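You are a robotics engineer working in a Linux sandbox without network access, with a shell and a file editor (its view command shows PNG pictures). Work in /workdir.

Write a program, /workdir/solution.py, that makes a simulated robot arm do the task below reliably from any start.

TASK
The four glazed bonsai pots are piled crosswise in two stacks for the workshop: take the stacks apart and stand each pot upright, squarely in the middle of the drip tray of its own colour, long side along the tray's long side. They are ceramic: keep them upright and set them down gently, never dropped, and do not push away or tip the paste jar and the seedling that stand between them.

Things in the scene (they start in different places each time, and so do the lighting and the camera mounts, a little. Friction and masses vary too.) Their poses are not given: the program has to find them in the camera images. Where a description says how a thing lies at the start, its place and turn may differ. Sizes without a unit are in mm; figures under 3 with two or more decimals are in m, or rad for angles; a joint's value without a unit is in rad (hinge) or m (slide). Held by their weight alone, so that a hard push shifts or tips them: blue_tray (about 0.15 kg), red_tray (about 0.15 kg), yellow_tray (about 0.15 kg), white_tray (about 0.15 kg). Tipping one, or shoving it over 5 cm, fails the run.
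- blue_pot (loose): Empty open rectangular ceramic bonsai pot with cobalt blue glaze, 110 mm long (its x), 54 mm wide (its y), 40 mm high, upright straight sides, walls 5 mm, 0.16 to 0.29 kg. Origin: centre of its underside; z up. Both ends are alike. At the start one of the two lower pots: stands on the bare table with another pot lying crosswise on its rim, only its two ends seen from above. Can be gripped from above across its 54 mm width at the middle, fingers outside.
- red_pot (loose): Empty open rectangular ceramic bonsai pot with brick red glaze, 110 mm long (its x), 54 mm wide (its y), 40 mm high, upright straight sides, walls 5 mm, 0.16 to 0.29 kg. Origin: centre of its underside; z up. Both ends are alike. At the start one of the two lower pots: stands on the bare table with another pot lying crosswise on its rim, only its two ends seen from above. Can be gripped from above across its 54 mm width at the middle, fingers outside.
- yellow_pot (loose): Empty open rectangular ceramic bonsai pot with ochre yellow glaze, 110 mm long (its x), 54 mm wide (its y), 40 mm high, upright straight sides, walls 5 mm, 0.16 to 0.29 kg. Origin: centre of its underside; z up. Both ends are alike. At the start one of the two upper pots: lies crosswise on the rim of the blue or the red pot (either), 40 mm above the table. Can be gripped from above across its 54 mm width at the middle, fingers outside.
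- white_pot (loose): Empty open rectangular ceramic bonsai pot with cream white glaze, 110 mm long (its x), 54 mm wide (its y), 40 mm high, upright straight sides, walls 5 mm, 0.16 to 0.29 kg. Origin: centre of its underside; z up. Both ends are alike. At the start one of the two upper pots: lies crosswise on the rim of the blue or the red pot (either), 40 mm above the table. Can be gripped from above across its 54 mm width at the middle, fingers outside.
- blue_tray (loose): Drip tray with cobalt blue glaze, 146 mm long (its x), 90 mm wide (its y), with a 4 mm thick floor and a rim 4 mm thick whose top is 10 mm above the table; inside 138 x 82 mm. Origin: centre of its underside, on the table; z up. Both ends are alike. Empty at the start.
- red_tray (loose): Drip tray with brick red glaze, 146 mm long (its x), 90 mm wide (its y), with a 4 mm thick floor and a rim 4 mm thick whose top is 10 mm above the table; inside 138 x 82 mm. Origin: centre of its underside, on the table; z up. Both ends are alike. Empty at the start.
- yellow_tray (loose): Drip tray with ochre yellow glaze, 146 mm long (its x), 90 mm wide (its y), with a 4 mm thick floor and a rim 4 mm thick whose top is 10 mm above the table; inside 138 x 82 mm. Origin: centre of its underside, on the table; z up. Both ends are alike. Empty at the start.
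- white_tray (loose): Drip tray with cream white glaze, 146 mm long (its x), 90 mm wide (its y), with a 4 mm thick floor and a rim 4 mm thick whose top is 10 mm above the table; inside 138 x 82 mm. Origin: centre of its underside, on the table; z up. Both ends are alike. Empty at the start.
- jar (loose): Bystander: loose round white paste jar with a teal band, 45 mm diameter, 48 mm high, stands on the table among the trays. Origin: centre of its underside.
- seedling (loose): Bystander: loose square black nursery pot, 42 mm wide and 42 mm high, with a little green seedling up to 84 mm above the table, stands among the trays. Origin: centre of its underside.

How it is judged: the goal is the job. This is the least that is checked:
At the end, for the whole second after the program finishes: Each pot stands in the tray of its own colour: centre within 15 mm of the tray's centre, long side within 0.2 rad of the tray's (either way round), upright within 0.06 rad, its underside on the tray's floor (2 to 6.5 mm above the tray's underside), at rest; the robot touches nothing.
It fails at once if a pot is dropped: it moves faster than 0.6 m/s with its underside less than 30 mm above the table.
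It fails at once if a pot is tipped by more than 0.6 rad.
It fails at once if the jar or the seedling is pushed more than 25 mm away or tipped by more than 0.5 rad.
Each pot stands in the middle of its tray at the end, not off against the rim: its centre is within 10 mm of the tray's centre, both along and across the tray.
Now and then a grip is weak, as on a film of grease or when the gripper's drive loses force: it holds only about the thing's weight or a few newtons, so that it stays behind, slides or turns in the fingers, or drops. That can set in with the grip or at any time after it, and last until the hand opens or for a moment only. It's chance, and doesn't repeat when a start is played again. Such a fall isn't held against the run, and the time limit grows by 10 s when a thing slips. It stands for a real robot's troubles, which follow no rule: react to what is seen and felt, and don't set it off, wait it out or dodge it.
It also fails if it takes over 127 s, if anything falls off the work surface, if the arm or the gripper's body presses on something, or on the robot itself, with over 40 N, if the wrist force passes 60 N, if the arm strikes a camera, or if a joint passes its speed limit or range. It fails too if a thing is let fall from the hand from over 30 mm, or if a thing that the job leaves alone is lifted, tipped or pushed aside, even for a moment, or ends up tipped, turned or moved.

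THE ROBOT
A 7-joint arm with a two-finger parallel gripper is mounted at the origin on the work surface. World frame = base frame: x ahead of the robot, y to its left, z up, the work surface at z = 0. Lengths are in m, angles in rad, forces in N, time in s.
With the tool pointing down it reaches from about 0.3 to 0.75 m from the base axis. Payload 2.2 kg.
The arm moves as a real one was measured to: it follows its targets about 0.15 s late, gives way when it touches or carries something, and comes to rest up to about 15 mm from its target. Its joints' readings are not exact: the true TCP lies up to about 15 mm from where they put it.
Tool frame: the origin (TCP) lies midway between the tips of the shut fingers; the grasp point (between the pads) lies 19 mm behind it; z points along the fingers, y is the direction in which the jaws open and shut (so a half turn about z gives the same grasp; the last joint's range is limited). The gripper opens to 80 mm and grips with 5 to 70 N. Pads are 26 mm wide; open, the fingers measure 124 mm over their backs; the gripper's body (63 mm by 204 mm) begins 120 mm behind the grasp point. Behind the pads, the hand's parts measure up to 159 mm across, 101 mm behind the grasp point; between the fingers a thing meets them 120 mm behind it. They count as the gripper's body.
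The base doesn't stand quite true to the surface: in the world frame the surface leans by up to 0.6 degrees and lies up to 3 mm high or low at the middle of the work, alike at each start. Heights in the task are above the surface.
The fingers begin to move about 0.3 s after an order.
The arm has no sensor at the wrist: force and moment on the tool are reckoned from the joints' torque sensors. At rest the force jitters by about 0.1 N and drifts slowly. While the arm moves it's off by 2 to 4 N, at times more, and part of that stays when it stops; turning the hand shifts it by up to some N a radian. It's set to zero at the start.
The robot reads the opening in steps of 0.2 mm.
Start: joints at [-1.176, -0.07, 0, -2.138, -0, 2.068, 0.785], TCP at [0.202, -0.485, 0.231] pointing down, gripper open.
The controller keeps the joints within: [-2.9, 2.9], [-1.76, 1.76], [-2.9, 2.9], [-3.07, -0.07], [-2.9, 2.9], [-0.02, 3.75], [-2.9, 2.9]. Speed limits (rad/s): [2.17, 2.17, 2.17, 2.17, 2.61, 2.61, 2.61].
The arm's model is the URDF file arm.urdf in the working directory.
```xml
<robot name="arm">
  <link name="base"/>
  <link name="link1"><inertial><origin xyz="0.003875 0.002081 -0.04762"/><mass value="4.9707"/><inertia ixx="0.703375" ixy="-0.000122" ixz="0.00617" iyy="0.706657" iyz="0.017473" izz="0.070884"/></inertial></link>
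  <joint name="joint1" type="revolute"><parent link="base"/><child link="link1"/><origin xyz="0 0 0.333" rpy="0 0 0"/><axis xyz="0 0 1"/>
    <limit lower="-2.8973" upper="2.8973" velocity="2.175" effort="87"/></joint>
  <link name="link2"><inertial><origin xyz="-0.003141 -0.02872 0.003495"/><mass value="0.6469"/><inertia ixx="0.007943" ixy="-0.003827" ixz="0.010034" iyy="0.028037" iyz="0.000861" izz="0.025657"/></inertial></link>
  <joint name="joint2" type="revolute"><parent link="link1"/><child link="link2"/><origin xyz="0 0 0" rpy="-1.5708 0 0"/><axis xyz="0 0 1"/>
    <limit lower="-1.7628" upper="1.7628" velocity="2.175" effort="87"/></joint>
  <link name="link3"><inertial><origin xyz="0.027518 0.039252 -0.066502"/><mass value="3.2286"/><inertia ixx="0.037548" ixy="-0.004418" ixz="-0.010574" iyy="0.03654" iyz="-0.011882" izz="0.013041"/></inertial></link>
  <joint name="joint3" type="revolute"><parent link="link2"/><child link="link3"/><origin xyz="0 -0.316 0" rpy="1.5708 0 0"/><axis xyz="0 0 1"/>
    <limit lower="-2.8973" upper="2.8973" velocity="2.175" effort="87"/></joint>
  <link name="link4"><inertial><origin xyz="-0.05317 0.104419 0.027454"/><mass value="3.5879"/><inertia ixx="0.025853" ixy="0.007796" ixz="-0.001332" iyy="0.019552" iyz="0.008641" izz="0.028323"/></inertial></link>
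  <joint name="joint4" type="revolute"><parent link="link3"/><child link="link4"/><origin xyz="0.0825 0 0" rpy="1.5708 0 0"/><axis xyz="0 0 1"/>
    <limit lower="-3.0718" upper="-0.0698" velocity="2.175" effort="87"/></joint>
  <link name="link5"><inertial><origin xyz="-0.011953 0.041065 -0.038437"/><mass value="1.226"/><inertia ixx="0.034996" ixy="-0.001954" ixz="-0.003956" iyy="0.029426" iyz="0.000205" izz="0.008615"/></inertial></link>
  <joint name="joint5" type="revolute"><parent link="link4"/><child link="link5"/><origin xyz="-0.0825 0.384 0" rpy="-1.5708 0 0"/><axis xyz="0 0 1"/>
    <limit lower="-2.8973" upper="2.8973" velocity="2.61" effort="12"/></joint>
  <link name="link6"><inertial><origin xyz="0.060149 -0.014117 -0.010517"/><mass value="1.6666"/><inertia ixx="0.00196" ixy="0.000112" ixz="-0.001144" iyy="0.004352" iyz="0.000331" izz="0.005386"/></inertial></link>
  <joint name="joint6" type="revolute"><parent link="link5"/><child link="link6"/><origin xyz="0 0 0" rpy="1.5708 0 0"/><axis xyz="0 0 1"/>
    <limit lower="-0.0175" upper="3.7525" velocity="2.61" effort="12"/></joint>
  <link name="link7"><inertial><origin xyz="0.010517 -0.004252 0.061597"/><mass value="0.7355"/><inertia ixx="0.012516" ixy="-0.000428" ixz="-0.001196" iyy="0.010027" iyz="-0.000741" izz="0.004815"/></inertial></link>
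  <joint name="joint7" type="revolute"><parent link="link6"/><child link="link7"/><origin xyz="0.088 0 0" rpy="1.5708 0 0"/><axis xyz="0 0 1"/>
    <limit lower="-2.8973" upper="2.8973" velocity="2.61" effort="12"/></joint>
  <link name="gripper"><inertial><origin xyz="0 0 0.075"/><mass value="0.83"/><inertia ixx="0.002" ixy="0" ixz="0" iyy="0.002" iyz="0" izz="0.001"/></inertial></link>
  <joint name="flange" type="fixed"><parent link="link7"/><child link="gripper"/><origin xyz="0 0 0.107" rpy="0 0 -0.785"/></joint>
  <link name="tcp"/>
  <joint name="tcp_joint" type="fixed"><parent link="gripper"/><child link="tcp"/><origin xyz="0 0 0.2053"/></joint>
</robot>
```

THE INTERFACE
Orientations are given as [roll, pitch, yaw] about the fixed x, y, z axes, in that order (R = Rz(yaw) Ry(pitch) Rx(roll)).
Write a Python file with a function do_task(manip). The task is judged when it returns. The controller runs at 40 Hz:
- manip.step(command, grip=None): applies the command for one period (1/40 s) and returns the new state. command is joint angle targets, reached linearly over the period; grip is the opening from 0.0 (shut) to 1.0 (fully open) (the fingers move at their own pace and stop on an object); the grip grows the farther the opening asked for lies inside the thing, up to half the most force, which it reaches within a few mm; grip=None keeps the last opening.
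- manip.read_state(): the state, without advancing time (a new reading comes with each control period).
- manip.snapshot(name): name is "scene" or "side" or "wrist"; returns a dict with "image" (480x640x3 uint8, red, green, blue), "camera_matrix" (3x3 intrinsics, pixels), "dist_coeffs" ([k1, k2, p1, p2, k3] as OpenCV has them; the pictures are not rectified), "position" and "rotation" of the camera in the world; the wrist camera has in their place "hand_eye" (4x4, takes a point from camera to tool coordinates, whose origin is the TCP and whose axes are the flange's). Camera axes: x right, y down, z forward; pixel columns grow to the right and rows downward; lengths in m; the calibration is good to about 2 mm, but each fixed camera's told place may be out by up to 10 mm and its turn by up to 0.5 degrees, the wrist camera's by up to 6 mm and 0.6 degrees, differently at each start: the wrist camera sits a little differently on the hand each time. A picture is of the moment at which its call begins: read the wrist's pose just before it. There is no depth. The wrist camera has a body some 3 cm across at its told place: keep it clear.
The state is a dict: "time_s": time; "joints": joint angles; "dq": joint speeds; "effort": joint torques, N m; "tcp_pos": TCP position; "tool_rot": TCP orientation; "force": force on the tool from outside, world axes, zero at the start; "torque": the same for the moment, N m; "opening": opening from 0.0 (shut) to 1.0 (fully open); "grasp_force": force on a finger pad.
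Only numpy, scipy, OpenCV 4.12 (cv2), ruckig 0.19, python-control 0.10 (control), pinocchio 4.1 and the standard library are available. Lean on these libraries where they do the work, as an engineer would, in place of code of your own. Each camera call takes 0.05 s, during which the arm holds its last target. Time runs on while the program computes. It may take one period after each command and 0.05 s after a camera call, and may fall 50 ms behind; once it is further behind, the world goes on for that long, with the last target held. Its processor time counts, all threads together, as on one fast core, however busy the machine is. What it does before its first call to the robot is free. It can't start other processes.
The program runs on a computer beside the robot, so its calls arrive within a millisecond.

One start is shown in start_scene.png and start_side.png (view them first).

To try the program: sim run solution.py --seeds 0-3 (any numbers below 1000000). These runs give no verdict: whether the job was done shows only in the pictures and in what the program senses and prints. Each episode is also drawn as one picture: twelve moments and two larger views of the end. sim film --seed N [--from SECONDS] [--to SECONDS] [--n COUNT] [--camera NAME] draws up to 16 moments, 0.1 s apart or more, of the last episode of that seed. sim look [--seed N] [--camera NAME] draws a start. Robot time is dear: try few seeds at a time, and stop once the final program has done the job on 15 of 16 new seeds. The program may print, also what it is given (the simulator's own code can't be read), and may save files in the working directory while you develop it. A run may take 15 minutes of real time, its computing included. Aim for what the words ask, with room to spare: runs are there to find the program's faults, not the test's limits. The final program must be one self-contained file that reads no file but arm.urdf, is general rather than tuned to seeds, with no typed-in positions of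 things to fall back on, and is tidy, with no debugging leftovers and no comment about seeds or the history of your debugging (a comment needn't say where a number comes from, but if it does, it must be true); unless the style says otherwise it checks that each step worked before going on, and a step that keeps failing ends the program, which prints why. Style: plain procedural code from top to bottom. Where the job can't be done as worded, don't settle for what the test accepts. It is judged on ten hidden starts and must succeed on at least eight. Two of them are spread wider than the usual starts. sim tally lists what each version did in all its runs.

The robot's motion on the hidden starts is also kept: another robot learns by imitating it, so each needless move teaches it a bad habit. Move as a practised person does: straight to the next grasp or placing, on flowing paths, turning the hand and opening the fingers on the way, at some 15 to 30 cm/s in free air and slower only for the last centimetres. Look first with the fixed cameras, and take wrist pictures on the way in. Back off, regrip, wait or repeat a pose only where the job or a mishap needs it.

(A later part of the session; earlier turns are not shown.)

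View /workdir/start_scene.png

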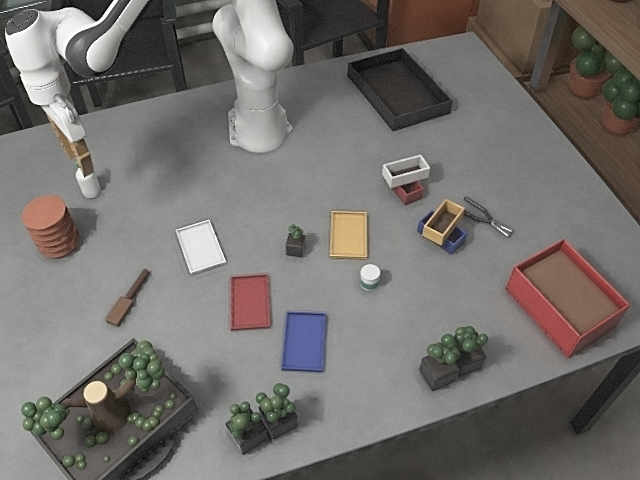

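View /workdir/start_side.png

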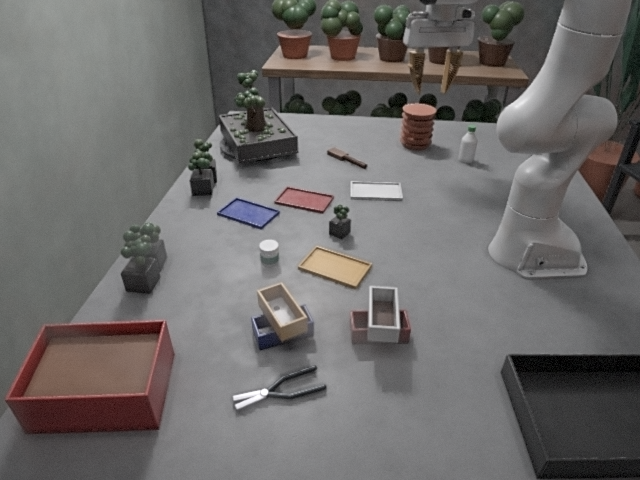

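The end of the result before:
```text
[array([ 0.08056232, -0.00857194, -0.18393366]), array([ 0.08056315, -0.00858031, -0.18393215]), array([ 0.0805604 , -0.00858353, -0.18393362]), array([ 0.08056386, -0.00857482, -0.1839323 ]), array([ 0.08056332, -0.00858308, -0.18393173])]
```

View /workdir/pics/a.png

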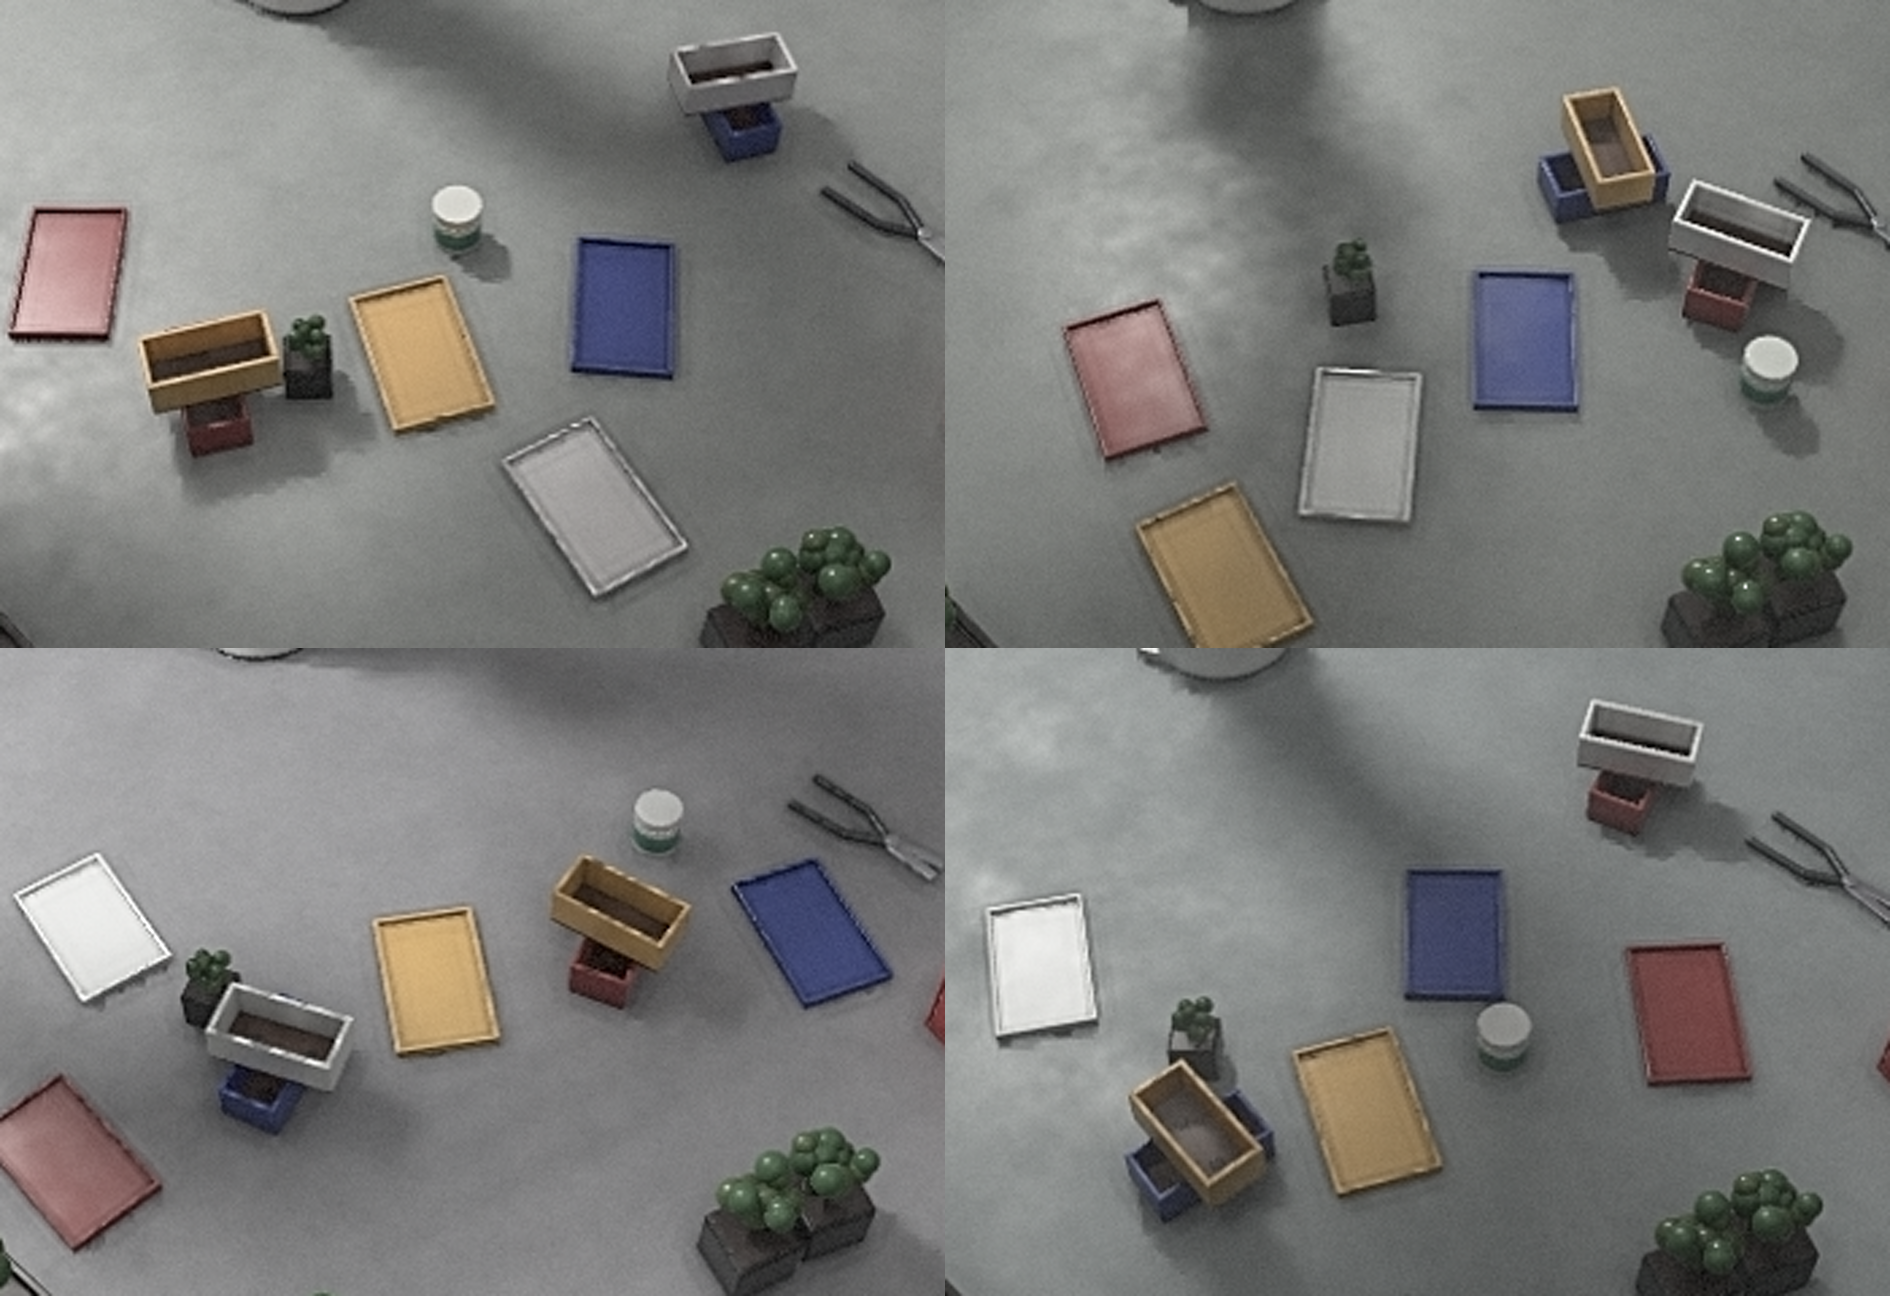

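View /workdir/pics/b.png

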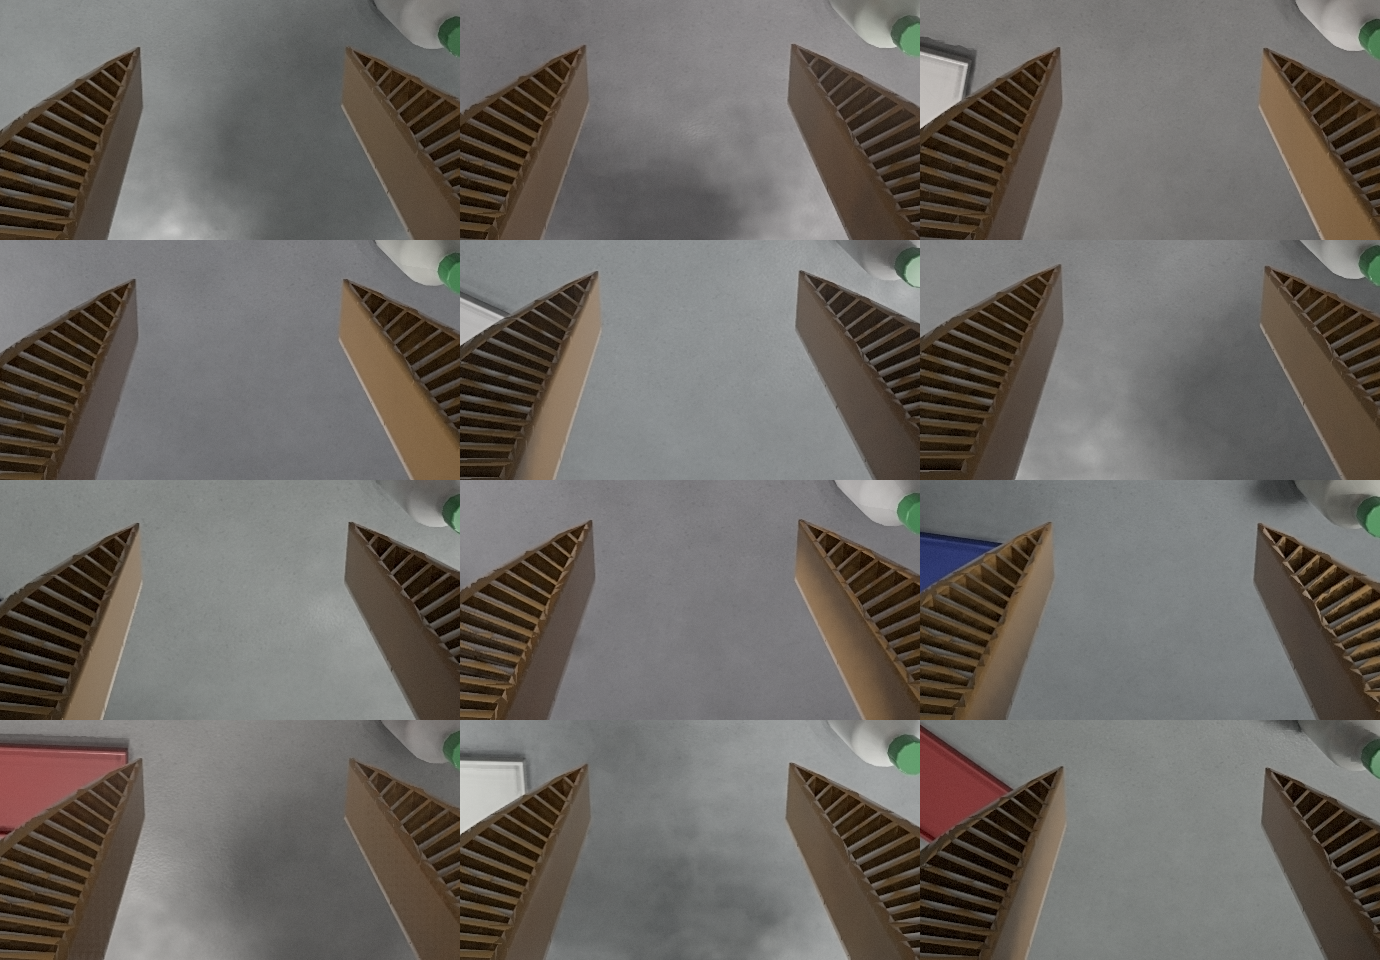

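```bash
cd /workdir; cat > vis.py <<'E'
import cv2
import numpy as np
from scipy.spatial.transform import Rotation

cv2.setNumThreads(1)

# Open boxes: half length, half width, height, wall thickness, floor thickness.
POT = (0.055, 0.027, 0.040, 0.005, 0.005)
TRAY = (0.073, 0.045, 0.010, 0.004, 0.004)
HUES = {"red": -0.03, "yellow": 0.66, "blue": -2.2}


def frame(pos, yaw=0.0):
    c, s = np.cos(yaw), np.sin(yaw)
    return np.array([[c, -s, 0, pos[0]], [s, c, 0, pos[1]], [0, 0, 1, pos[2]], [0, 0, 0, 1.0]])


def rpy_frame(pos, rpy):
    T = frame(pos)
    T[:3, :3] = Rotation.from_euler("xyz", rpy).as_matrix()
    return T


def apply(T, points):
    return points @ T[:3, :3].T + T[:3, 3]


def yaw_of(T):
    return np.arctan2(T[1, 0], T[0, 0])


def half_turn_wrap(angle):
    return (angle + np.pi / 2) % np.pi - np.pi / 2


UNDISTORT_MAPS = {}


def make_view(name, shot, camera):
    K = np.asarray(shot["camera_matrix"], float)
    if name not in UNDISTORT_MAPS:
        UNDISTORT_MAPS[name] = cv2.initUndistortRectifyMap(
            K, np.asarray(shot["dist_coeffs"], float), None, K, (640, 480), cv2.CV_32FC1)
    image = cv2.remap(shot["image"], *UNDISTORT_MAPS[name], cv2.INTER_LINEAR, borderMode=cv2.BORDER_REPLICATE)
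    return {"image": image.astype(np.float32), "K": K, "camera": camera,
            "P": K @ np.linalg.inv(camera)[:3], "hidden": np.zeros((480, 640), np.uint8)}


def project(view, points):
    h = points @ view["P"][:, :3].T + view["P"][:, 3]
    return h[..., :2] / np.maximum(h[..., 2:], 1e-3)


def box_corners(T, shape):
    a, b, h = shape[:3]
    return apply(T, np.array([[x, y, z] for x in (-a, a) for y in (-b, b) for z in (0, h)]))


def hide(view, corners, margin):
    hull = cv2.convexHull(np.clip(project(view, corners), -5000, 5000).astype(np.int32))
    cv2.fillConvexPoly(view["hidden"], hull, 1)
    cv2.polylines(view["hidden"], [hull], True, 1, 2 * margin)


def colour_map(image, colour):
    """How much each pixel looks like the glaze, from 0 to 1."""
    grey = np.median(image[::8, ::8].reshape(-1, 3), axis=0)
    r, g, b = cv2.split(cv2.GaussianBlur(image, (0, 0), 0.7) * (grey.mean() / grey))
    level = (r + g + b) / 3 + 10
    u, v = (r - (g + b) / 2) / level, 0.866 * (g - b) / level
    chroma = np.hypot(u, v)
    if colour == "white":
        small = cv2.resize(np.clip(level, 0, 255).astype(np.uint8), None, fx=0.25, fy=0.25, interpolation=cv2.INTER_AREA)
        around = cv2.resize(cv2.medianBlur(small, 25), level.shape[::-1])
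        return np.clip((level / (around + 1.0) - 1) / 0.2, 0, 1) * np.clip((0.2 - chroma) / 0.1, 0, 1)
    off = np.abs((np.arctan2(v, u) - HUES[colour] + np.pi) % (2 * np.pi) - np.pi)
    return np.clip((chroma - 0.06) / 0.12, 0, 1) * np.clip((0.42 - off) / 0.2, 0, 1)


def edge_points(view, T, shape, spacing):
    """Points on the box's edges that the camera can see, and their edges' axes, in the box's frame."""
    a, b, h, wall, floor = shape
    eye = apply(np.linalg.inv(T), view["camera"][:3, 3])
    points, axes = [], []
    for axis in (0, 1):
        for side in (-1, 1):
            for inset, z in ((0, h), (wall, h), (0, 0.0), (wall, floor)):
                half = np.array([a, b]) - inset
                if z == 0 and side * eye[1 - axis] < half[1 - axis]:
                    continue
                count = int(2 * half[axis] / spacing)
                p = np.zeros((count, 3))
                p[:, axis] = np.linspace(-1, 1, count) * (half[axis] - 0.004)
                p[:, 1 - axis], p[:, 2] = side * half[1 - axis], z
                if z == floor:
                    at_rim = p + (eye - p) * (h - z) / (eye[2] - z)
                    p = p[(np.abs(at_rim[:, :2]) < half).all(axis=1)]
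                points.append(p)
                axes.append(np.full(len(p), axis))
    points, axes = np.vstack(points), np.concatenate(axes)
    px = np.round(project(view, apply(T, points))).astype(int)
    seen = ((px >= 4) & (px < (636, 476))).all(axis=1)
    seen[seen] = view["hidden"][px[seen, 1], px[seen, 0]] == 0
    return points[seen], axes[seen]


def edge_profiles(view, T, points, axes, reach):
    """Edge strength across each point's edge, and how far the edge shifts as the box moves and turns."""
    tiny = 1e-4
    px = project(view, apply(T, points))
    moves = [np.broadcast_to(e, points.shape) for e in np.eye(3)] + [np.cross(e, points) for e in np.eye(3)]
    flow = (project(view, apply(T, points + tiny * np.array(moves))) - px) / tiny
    along = flow[axes, np.arange(len(points))]
    along = along / np.linalg.norm(along, axis=1, keepdims=True)
    across = along[:, ::-1] * (1, -1)
    jacobian = np.einsum("knc,nc->nk", flow, across)
    half = int(np.ceil(np.abs(jacobian).dot(reach).max())) + 4
    steps = np.arange(-half - 1, half + 2)
    strip = 0
    for slide in (-1.5, 0, 1.5):
        grid = ((px + slide * along)[:, None] + steps[:, None] * across[:, None]).astype(np.float32)
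        strip = strip + cv2.remap(view["image"], grid, None, cv2.INTER_LINEAR, borderMode=cv2.BORDER_REPLICATE) / 3
    contrast = np.linalg.norm(strip[:, 2:] - strip[:, :-2], axis=2) / (strip[:, 1:-1].mean(axis=2) + 40)
    return (contrast ** 2 / (contrast ** 2 + 0.12 ** 2) + 0.1 * np.minimum(contrast, 1)).astype(np.float32), jacobian, half


def moved(T, twist):
    step = frame(twist[:3])
    step[:3, :3] = Rotation.from_rotvec(twist[3:]).as_matrix()
    return T @ step
E
cat > t0.py <<'E'
from vis import *
import pickle
L=lambda s:pickle.load(open(f'/workdir/data/start_{s}.pkl','rb'))
rows=[]
for s in (11,18,20,8):
    sh=L(s)['scene']; v=make_view('scene',sh,rpy_frame(sh['position'],sh['rotation']))
    m={c:colour_map(v['image'],c) for c in ('red','yellow','blue','white')}
    o=m['red'][...,None]*[0,0,255]+m['yellow'][...,None]*[0,255,255]+m['blue'][...,None]*[255,0,0]+m['white'][...,None]*[255,255,255]
    rows.append(np.clip(o,0,255).astype(np.uint8))
cv2.imwrite('pics/a.png',np.vstack([np.hstack(rows[:2]),np.hstack(rows[2:])]))
E
python t0.py
```

View /workdir/pics/a.png

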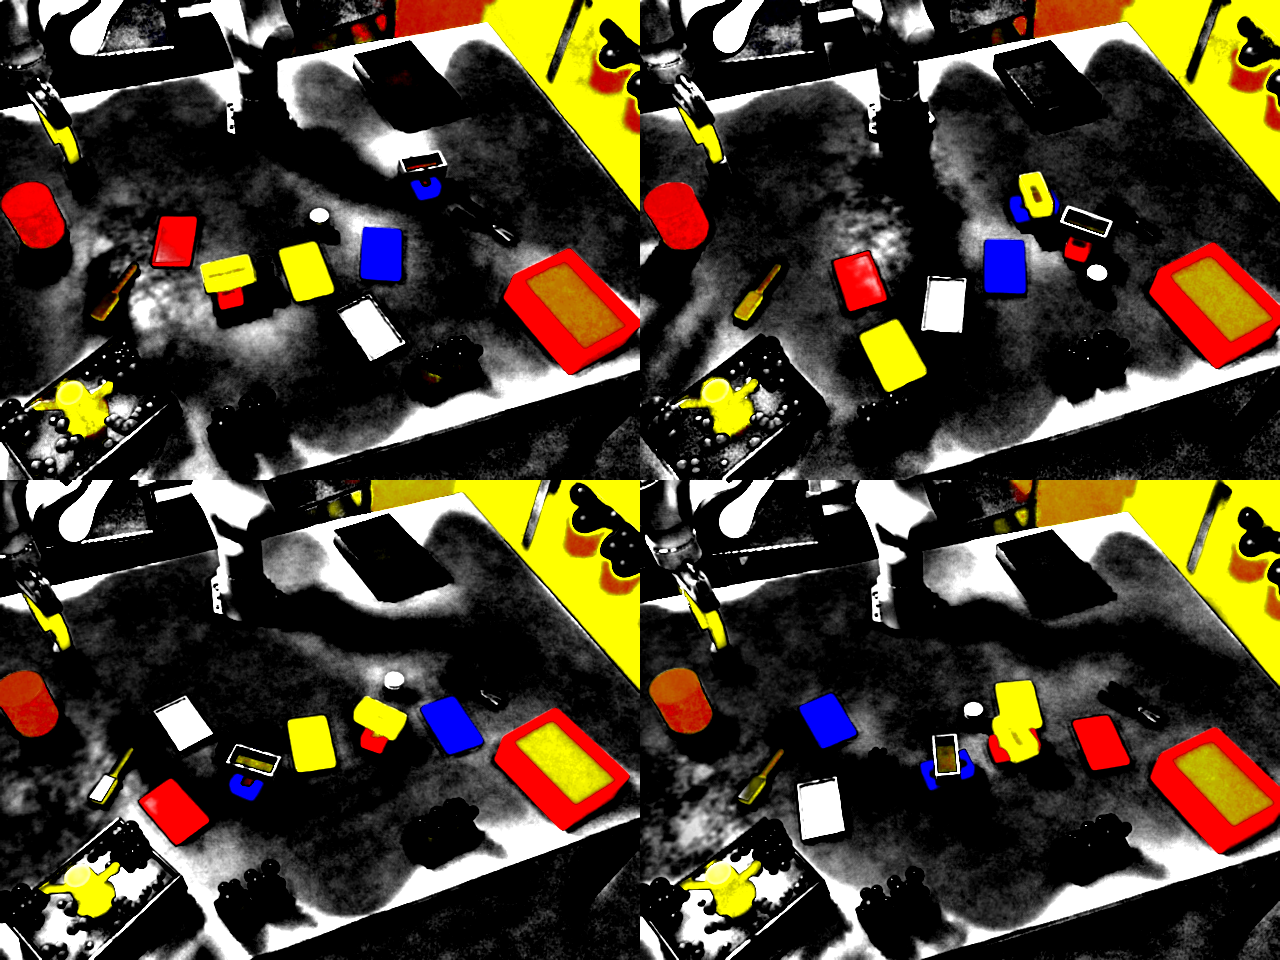

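```bash
cd /workdir; cat >> vis.py <<'E'


def search_box(view, T, shape, spacing, slide, rise, turn):
    """The best pose on a grid around T. Long edges fix y and short edges fix x, so the two are searched apart."""
    points, axes = edge_points(view, T, shape, spacing)
    if min((axes == 0).sum(), (axes == 1).sum()) < 4:
        return T
    strength, jacobian, half = edge_profiles(view, T, points, axes, (slide, slide, rise, 0, 0, turn))
    eye = apply(np.linalg.inv(T), view["camera"][:3, 3])
    pixel = np.linalg.norm(eye) / view["K"][0, 0]
    slides = np.linspace(-slide, slide, 2 * int(np.ceil(slide / max(pixel, slide / 24))) + 1)
    strength = cv2.GaussianBlur(strength, (7, 1), max(0.5, 0.6 * (slides[1] - slides[0]) / pixel))
    rises = np.linspace(-rise, rise, 7 if rise else 1)
    twists = np.array([[*(eye[:2] / eye[2] * z), z, 0, 0, t] for z in rises for t in np.linspace(-turn, turn, 9)])
    total = np.zeros(len(twists))
    shift = np.zeros((len(twists), 6))
    for axis in (0, 1):
        own = np.flatnonzero(axes == axis)
        base = (twists @ jacobian[own].T + half + 0.5).astype(np.float32)
        index = (base[:, None] + np.outer(slides, jacobian[own, 1 - axis]).astype(np.float32)).astype(np.int32)
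        score = strength.ravel()[np.clip(index, 0, 2 * half) + own * (2 * half + 1)].sum(axis=2)
        total += score.max(axis=1)
        shift[:, 1 - axis] = slides[score.argmax(axis=1)]
    return moved(T, (twists + shift)[total.argmax()])


def polish_box(view, T, shape, spacing, freedom):
    """Least-squares fit to the nearest edges. Returns the pose and the share of the outline that was found."""
    points, axes = edge_points(view, T, shape, spacing)
    if min((axes == 0).sum(), (axes == 1).sum()) < 4:
        return T, 0.0
    strength, jacobian, half = edge_profiles(view, T, points, axes, np.zeros(6))
    steps = np.arange(-half, half + 1)
    twist = np.zeros(6)
    for width in (1.6, 1.6, 1.3, 1.3, 1.0, 1.0, 1.0):
        near = np.exp(-0.5 * ((steps - (jacobian @ twist)[:, None]) / width) ** 2)
        weight = near * strength ** 2 + 1e-9
        offset = weight @ steps / weight.sum(axis=1)
        weighted = jacobian.T * weight.sum(axis=1)
        twist = np.linalg.solve(weighted @ jacobian + np.diag(1 / np.square(freedom)), weighted @ offset)
    found = np.minimum((strength * (near > 0.5)).max(axis=1), 1)
    return moved(T, twist), float(np.sqrt(found[axes == 0].mean() * found[axes == 1].mean()))


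FLAT = (0.01, 0.01, 1e-6, 1e-6, 1e-6, 0.1)
UPRIGHT = (0.01, 0.01, 0.01, 1e-6, 1e-6, 0.1)


def rim_candidates(view, shape, z, colours, centre, radius):
    """Slides the rim's outline over the plane at its height, at every turn. Returns likely poses for each colour."""
    cell = 0.003
    n = int(radius / cell) + 30
    a, b = (shape[0] - shape[3] / 2) / cell, (shape[1] - shape[3] / 2) / cell
    grid = np.array([[cell, 0, -n * cell], [0, cell, -n * cell], [0, 0, shape[2]], [0, 0, 1]])
    size, flags = (2 * n + 1, 2 * n + 1), cv2.INTER_LINEAR | cv2.WARP_INVERSE_MAP
    tints = [colour_map(view["image"], colour) for colour in colours]
    shade = np.log(view["image"] + 40)

    def around(along_x, along_y, a, b):
        def cut(image, dx, dy):
            return image[30 + round(dy):round(dy) - 30, 30 + round(dx):round(dx) - 30]
        return [sum(cut(along_x, s * a / 2, side * b) for s in (-1, 1)) for side in (-1, 1)] + \
               [sum(cut(along_y, side * a, s * b / 2) for s in (-1, 1)) for side in (-1, 1)]

    peaks = {colour: [] for colour in colours}
    for yaw in np.arange(0, np.pi, np.pi / 30):
        plane = frame((*centre, z), yaw)
        H = view["P"] @ plane @ grid
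        flat = cv2.warpPerspective(shade, H, size, flags=flags, borderMode=cv2.BORDER_REPLICATE)
        edges = []
        for order, window, thick in (((0, 1), (round(a) | 1, 1), (3, 1)), ((1, 0), (1, round(b) | 1), (1, 3))):
            slope = cv2.Sobel(cv2.blur(flat, window), -1, *order, ksize=1)
            power = cv2.dilate(cv2.transform(slope * slope, np.ones((1, 3))), np.ones(thick, np.uint8))
            edges.append(power / (power + 0.25 ** 2))
        outline = np.prod(around(*edges, a, b), axis=0) ** 0.25 / 2
        for colour, tint in zip(colours, tints):
            flat = cv2.warpPerspective(tint, H, size, flags=flags)
            runs = cv2.blur(flat, (round(a) | 1, 1)), cv2.blur(flat, (1, round(b) | 1))
            score = outline * (sum(around(*runs, a, b)) - 0.5 * sum(around(*runs, a + 3, b + 3))) / 8
            for _ in range(2):
                _, best, _, (i, j) = cv2.minMaxLoc(score)
                peaks[colour].append((best, plane @ frame(((i + 30 - n) * cell, (j + 30 - n) * cell, 0))))
                cv2.circle(score, (i, j), 4, 0, -1)
    return {colour: [T for _, T in sorted(found, key=lambda p: -p[0])[:8]] for colour, found in peaks.items()}, tints


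def rim_tint(view, tint, T, shape):
    """How much of the box's visible rim has the colour."""
    points, _ = edge_points(view, T, shape, 0.008)
    px = project(view, apply(T, points[points[:, 2] == shape[2]])).astype(np.float32)
    if len(px) == 0:
        return 0.0
    return float(cv2.remap(cv2.dilate(tint, np.ones((3, 3), np.uint8)), px[None], None, cv2.INTER_LINEAR).mean())


def find_boxes(view, shape, z, colours, centre, radius):
    """For each colour the best-matching box standing at height z, as (score, pose)."""
    candidates, tints = rim_candidates(view, shape, z, colours, centre, radius)
    found = {}
    for colour, tint in zip(colours, tints):
        fits = []
        for T in candidates[colour]:
            T = search_box(view, T, shape, 0.008, 0.006, 0, 0.08)
            T, support = polish_box(view, T, shape, 0.006, FLAT)
            fits.append((support * rim_tint(view, tint, T, shape), T))
        found[colour] = max(fits, key=lambda fit: fit[0])
        found[colour+'2'] = max([f[0] for f in fits if np.linalg.norm(f[1][:2,3]-found[colour][1][:2,3])>0.015]+[0])
    return found
E
cat > t1.py <<'E'
from vis import *
import pickle,time
L=lambda s:pickle.load(open(f'/workdir/data/start_{s}.pkl','rb'))
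rows=[]
def draw(im,v,T,shape,k=2,col=(0,255,0)):
    p,_=edge_points(v,T,shape,0.004)
    for q in project(v,apply(T,p)): cv2.circle(im,tuple(np.round((q+.5)*k-.5).astype(int)),0,col,-1)
if __name__=='__main__':
  for s in range(24):
    sh=L(s)['scene']; v=make_view('scene',sh,rpy_frame(sh['position'],sh['rotation']))
    t=time.time()
    tr=find_boxes(v,TRAY,0,('red','yellow','blue','white'),(0.5,0),0.48)
    po=find_boxes(v,POT,0.04,('yellow','white'),(0.5,0),0.48)
    print(s,round(time.time()-t,2),end=' ')
    im=cv2.resize(v['image'].astype(np.uint8)[:,:,::-1],None,fx=2,fy=2)
    for d,shape in ((tr,TRAY),(po,POT)):
        for c in d:
            if c[-1]=='2': continue
            T=d[c][1]; draw(im,v,T,shape)
            print(f'{c[0]} {d[c][0]:.2f}/{d[c+"2"]:.2f} ({T[0,3]:.2f},{T[1,3]:.2f},{half_turn_wrap(yaw_of(T)):.1f})',end=' ')
    print(); rows.append(im[280:800,240:1020])
  for b in range(2): cv2.imwrite(f'pics/a{b}.png',np.vstack([np.hstack(rows[b*12+i*3:b*12+i*3+3]) for i in range(4)]))
E
python t1.py
```

View /workdir/pics/a0.png

```text
0 1.35 r 0.83/0.00 (0.50,-0.22,0.2) y 0.92/0.37 (0.69,0.02,-0.4) b 0.94/0.00 (0.54,0.19,-0.4) w 0.87/0.00 (0.49,-0.03,-0.2) y 0.94/0.70 (0.40,0.28,-0.8) w 0.96/0.25 (0.63,-0.29,-0.8) 
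1 1.28 r 0.89/0.00 (0.60,-0.31,-0.1) y 0.99/0.00 (0.44,0.10,0.0) b 0.99/0.00 (0.69,0.19,0.4) w 0.80/0.00 (0.56,-0.03,-0.1) y 0.89/0.00 (0.48,0.34,1.4) w 0.96/0.44 (0.45,-0.18,-1.4) 
2 1.3 r 0.99/0.00 (0.62,0.31,-0.4) y 0.97/0.48 (0.64,-0.19,-0.3) b 0.95/0.00 (0.71,-0.08,-0.3) w 0.85/0.00 (0.40,-0.26,0.1) y 0.99/0.81 (0.52,-0.01,1.1) w 0.98/0.00 (0.37,0.33,-0.9) 
3 1.28 r 0.98/0.00 (0.36,0.28,-0.3) y 0.96/0.00 (0.67,0.02,0.0) b 0.95/0.00 (0.49,-0.27,0.1) w 0.84/0.29 (0.71,-0.16,0.3) y 0.96/0.71 (0.56,0.34,0.1) w 0.98/0.49 (0.45,-0.01,-0.9) 
4 1.33 r 0.93/0.00 (0.59,0.26,-0.3) y 0.90/0.00 (0.60,-0.04,0.0) b 0.93/0.00 (0.45,0.10,-0.3) w 0.78/0.00 (0.37,-0.27,-0.1) y 0.88/0.00 (0.61,-0.18,0.4) w 0.95/0.00 (0.32,0.33,1.0) 
5 1.29 r 0.89/0.00 (0.61,-0.33,-0.3) y 0.98/0.00 (0.68,0.05,-0.2) b 0.99/0.00 (0.66,0.22,-0.2) w 0.90/0.44 (0.48,0.29,0.3) y 0.95/0.72 (0.40,-0.16,1.0) w 0.97/0.00 (0.42,0.05,0.7) 
6 1.26 r 0.95/0.00 (0.33,0.31,-0.1) y 0.94/0.00 (0.63,-0.32,0.3) b 0.92/0.00 (0.40,-0.21,-0.1) w 0.85/0.24 (0.57,0.26,0.2) y 0.84/0.57 (0.60,-0.08,0.7) w 0.95/0.13 (0.46,0.06,1.0) 
7 1.27 r 0.89/0.00 (0.52,-0.30,0.3) y 0.93/0.43 (0.58,0.21,-0.2) b 0.94/0.00 (0.41,0.08,-0.2) w 0.92/0.37 (0.67,-0.06,0.1) y 0.95/0.76 (0.59,0.34,0.9) w 0.98/0.59 (0.36,-0.19,0.5) 
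8 1.23 r 0.93/0.00 (0.60,0.32,-0.1) y 0.83/0.00 (0.44,0.18,-0.2) b 0.93/0.00 (0.34,-0.28,0.2) w 0.79/0.33 (0.59,-0.34,-0.1) y 0.92/0.71 (0.56,0.12,0.1) w 0.97/0.47 (0.58,-0.05,-0.2) 
9 1.23 r 0.97/0.00 (0.33,-0.30,0.3) y 0.97/0.34 (0.49,-0.28,-0.4) b 1.00/0.00 (0.51,0.04,0.2) w 0.69/0.43 (0.66,0.25,0.2) y 0.94/0.71 (0.69,0.12,-0.9) w 0.98/0.44 (0.37,0.22,-0.9) 
10 1.21 r 0.99/0.00 (0.43,0.11,0.3) y 0.92/0.43 (0.63,-0.02,-0.1) b 0.90/0.00 (0.53,-0.17,-0.3) w 0.81/0.37 (0.38,-0.27,0.4) y 0.92/0.75 (0.61,0.38,-1.0) w 0.94/0.29 (0.43,0.29,-0.9) 
11 1.2 r 0.99/0.00 (0.33,-0.30,-0.3) y 0.95/0.40 (0.51,-0.02,0.0) b 0.93/0.00 (0.51,0.16,-0.4) w 0.65/0.32 (0.69,0.07,0.2) y 0.94/0.83 (0.50,-0.20,1.6) w 0.85/0.00 (0.31,0.34,1.5) 
12 1.21 r 0.88/0.00 (0.47,0.27,-0.3) y 0.96/0.00 (0.65,0.09,0.0) b 0.98/0.00 (0.55,-0.31,-0.2) w 0.85/0.34 (0.46,0.01,-0.0) y 0.96/0.66 (0.61,0.36,1.4) w 0.99/0.18 (0.51,-0.17,1.4) 
13 1.12 r 0.97/0.00 (0.60,0.28,-0.4) y 0.99/0.00 (0.47,-0.06,0.3) b 0.98/0.00 (0.42,0.23,-0.2) w 0.77/0.35 (0.36,-0.30,-0.1) y 0.95/0.78 (0.63,-0.28,-1.6) w 0.97/0.17 (0.67,0.00,1.4) 
14 1.14 r 0.87/0.00 (0.67,-0.14,0.2) y 0.90/0.44 (0.54,-0.34,-0.3) b 0.87/0.00 (0.71,0.08,0.3) w 0.82/0.43 (0.41,0.30,0.0) y 0.97/0.82 (0.51,-0.05,1.2) w 0.95/0.62 (0.57,0.27,-1.0) 
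15 1.23 r 0.89/0.00 (0.71,0.01,-0.1) y 0.95/0.54 (0.45,-0.25,0.3) b 0.92/0.00 (0.67,0.15,-0.4) w 0.93/0.37 (0.60,-0.16,0.3) y 0.96/0.72 (0.45,0.23,0.7) w 0.99/0.59 (0.56,0.02,-0.2) 
16 1.17 r 0.94/0.00 (0.62,-0.30,0.3) y 0.72/0.27 (0.60,0.21,0.2) b 0.93/0.00 (0.37,0.32,-0.1) w 0.93/0.23 (0.56,-0.02,0.4) y 0.95/0.66 (0.51,-0.19,-0.6) w 0.93/0.60 (0.69,0.12,-1.4) 
17 1.09 r 0.95/0.00 (0.50,-0.23,0.1) y 0.99/0.00 (0.45,0.26,0.1) b 0.92/0.00 (0.67,-0.25,-0.1) w 0.81/0.39 (0.64,0.05,-0.4) y 0.91/0.66 (0.66,0.24,-1.5) w 0.98/0.20 (0.56,-0.05,-1.3) 
18 1.19 r 0.87/0.00 (0.50,-0.22,0.1) y 0.88/0.36 (0.70,-0.19,0.2) b 0.89/0.00 (0.56,0.12,-0.3) w 0.79/0.29 (0.62,-0.05,-0.4) y 0.88/0.64 (0.41,0.24,-0.1) w 0.99/0.00 (0.54,0.32,0.9) 
19 1.16 r 0.91/0.00 (0.66,0.12,0.0) y 0.97/0.00 (0.53,-0.31,-0.0) b 0.92/0.00 (0.50,0.03,-0.3) w 0.92/0.00 (0.63,0.28,0.1) y 0.98/0.74 (0.51,-0.15,-1.4) w 0.98/0.60 (0.31,0.38,1.5) 
20 1.26 r 0.94/0.00 (0.59,-0.34,0.4) y 0.97/0.00 (0.53,0.01,-0.2) b 0.98/0.00 (0.60,0.34,0.0) w 0.88/0.42 (0.36,-0.27,0.2) y 0.90/0.66 (0.55,0.17,0.6) w 0.91/0.47 (0.57,-0.15,0.9) 
21 1.23 r 0.95/0.00 (0.53,-0.11,-0.3) y 0.95/0.41 (0.61,0.38,0.1) b 0.96/0.00 (0.33,-0.28,-0.3) w 0.93/0.31 (0.56,0.08,0.2) y 0.95/0.66 (0.48,-0.34,1.0) w 0.97/0.20 (0.60,0.22,0.8) 
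22 1.19 r 0.93/0.00 (0.56,0.30,0.3) y 0.93/0.46 (0.55,-0.07,-0.4) b 0.94/0.00 (0.31,0.33,0.1) w 0.93/0.00 (0.49,0.07,0.2) y 0.98/0.89 (0.44,-0.26,-1.5) w 0.98/0.53 (0.63,-0.30,1.5) 
23 1.25 r 0.92/0.00 (0.68,0.24,-0.2) y 0.91/0.39 (0.43,0.21,-0.1) b 0.92/0.00 (0.67,-0.26,-0.3) w 0.87/0.00 (0.46,-0.29,-0.1) y 0.97/0.73 (0.59,0.07,-0.1) w 0.99/0.43 (0.44,0.08,-1.4)
```

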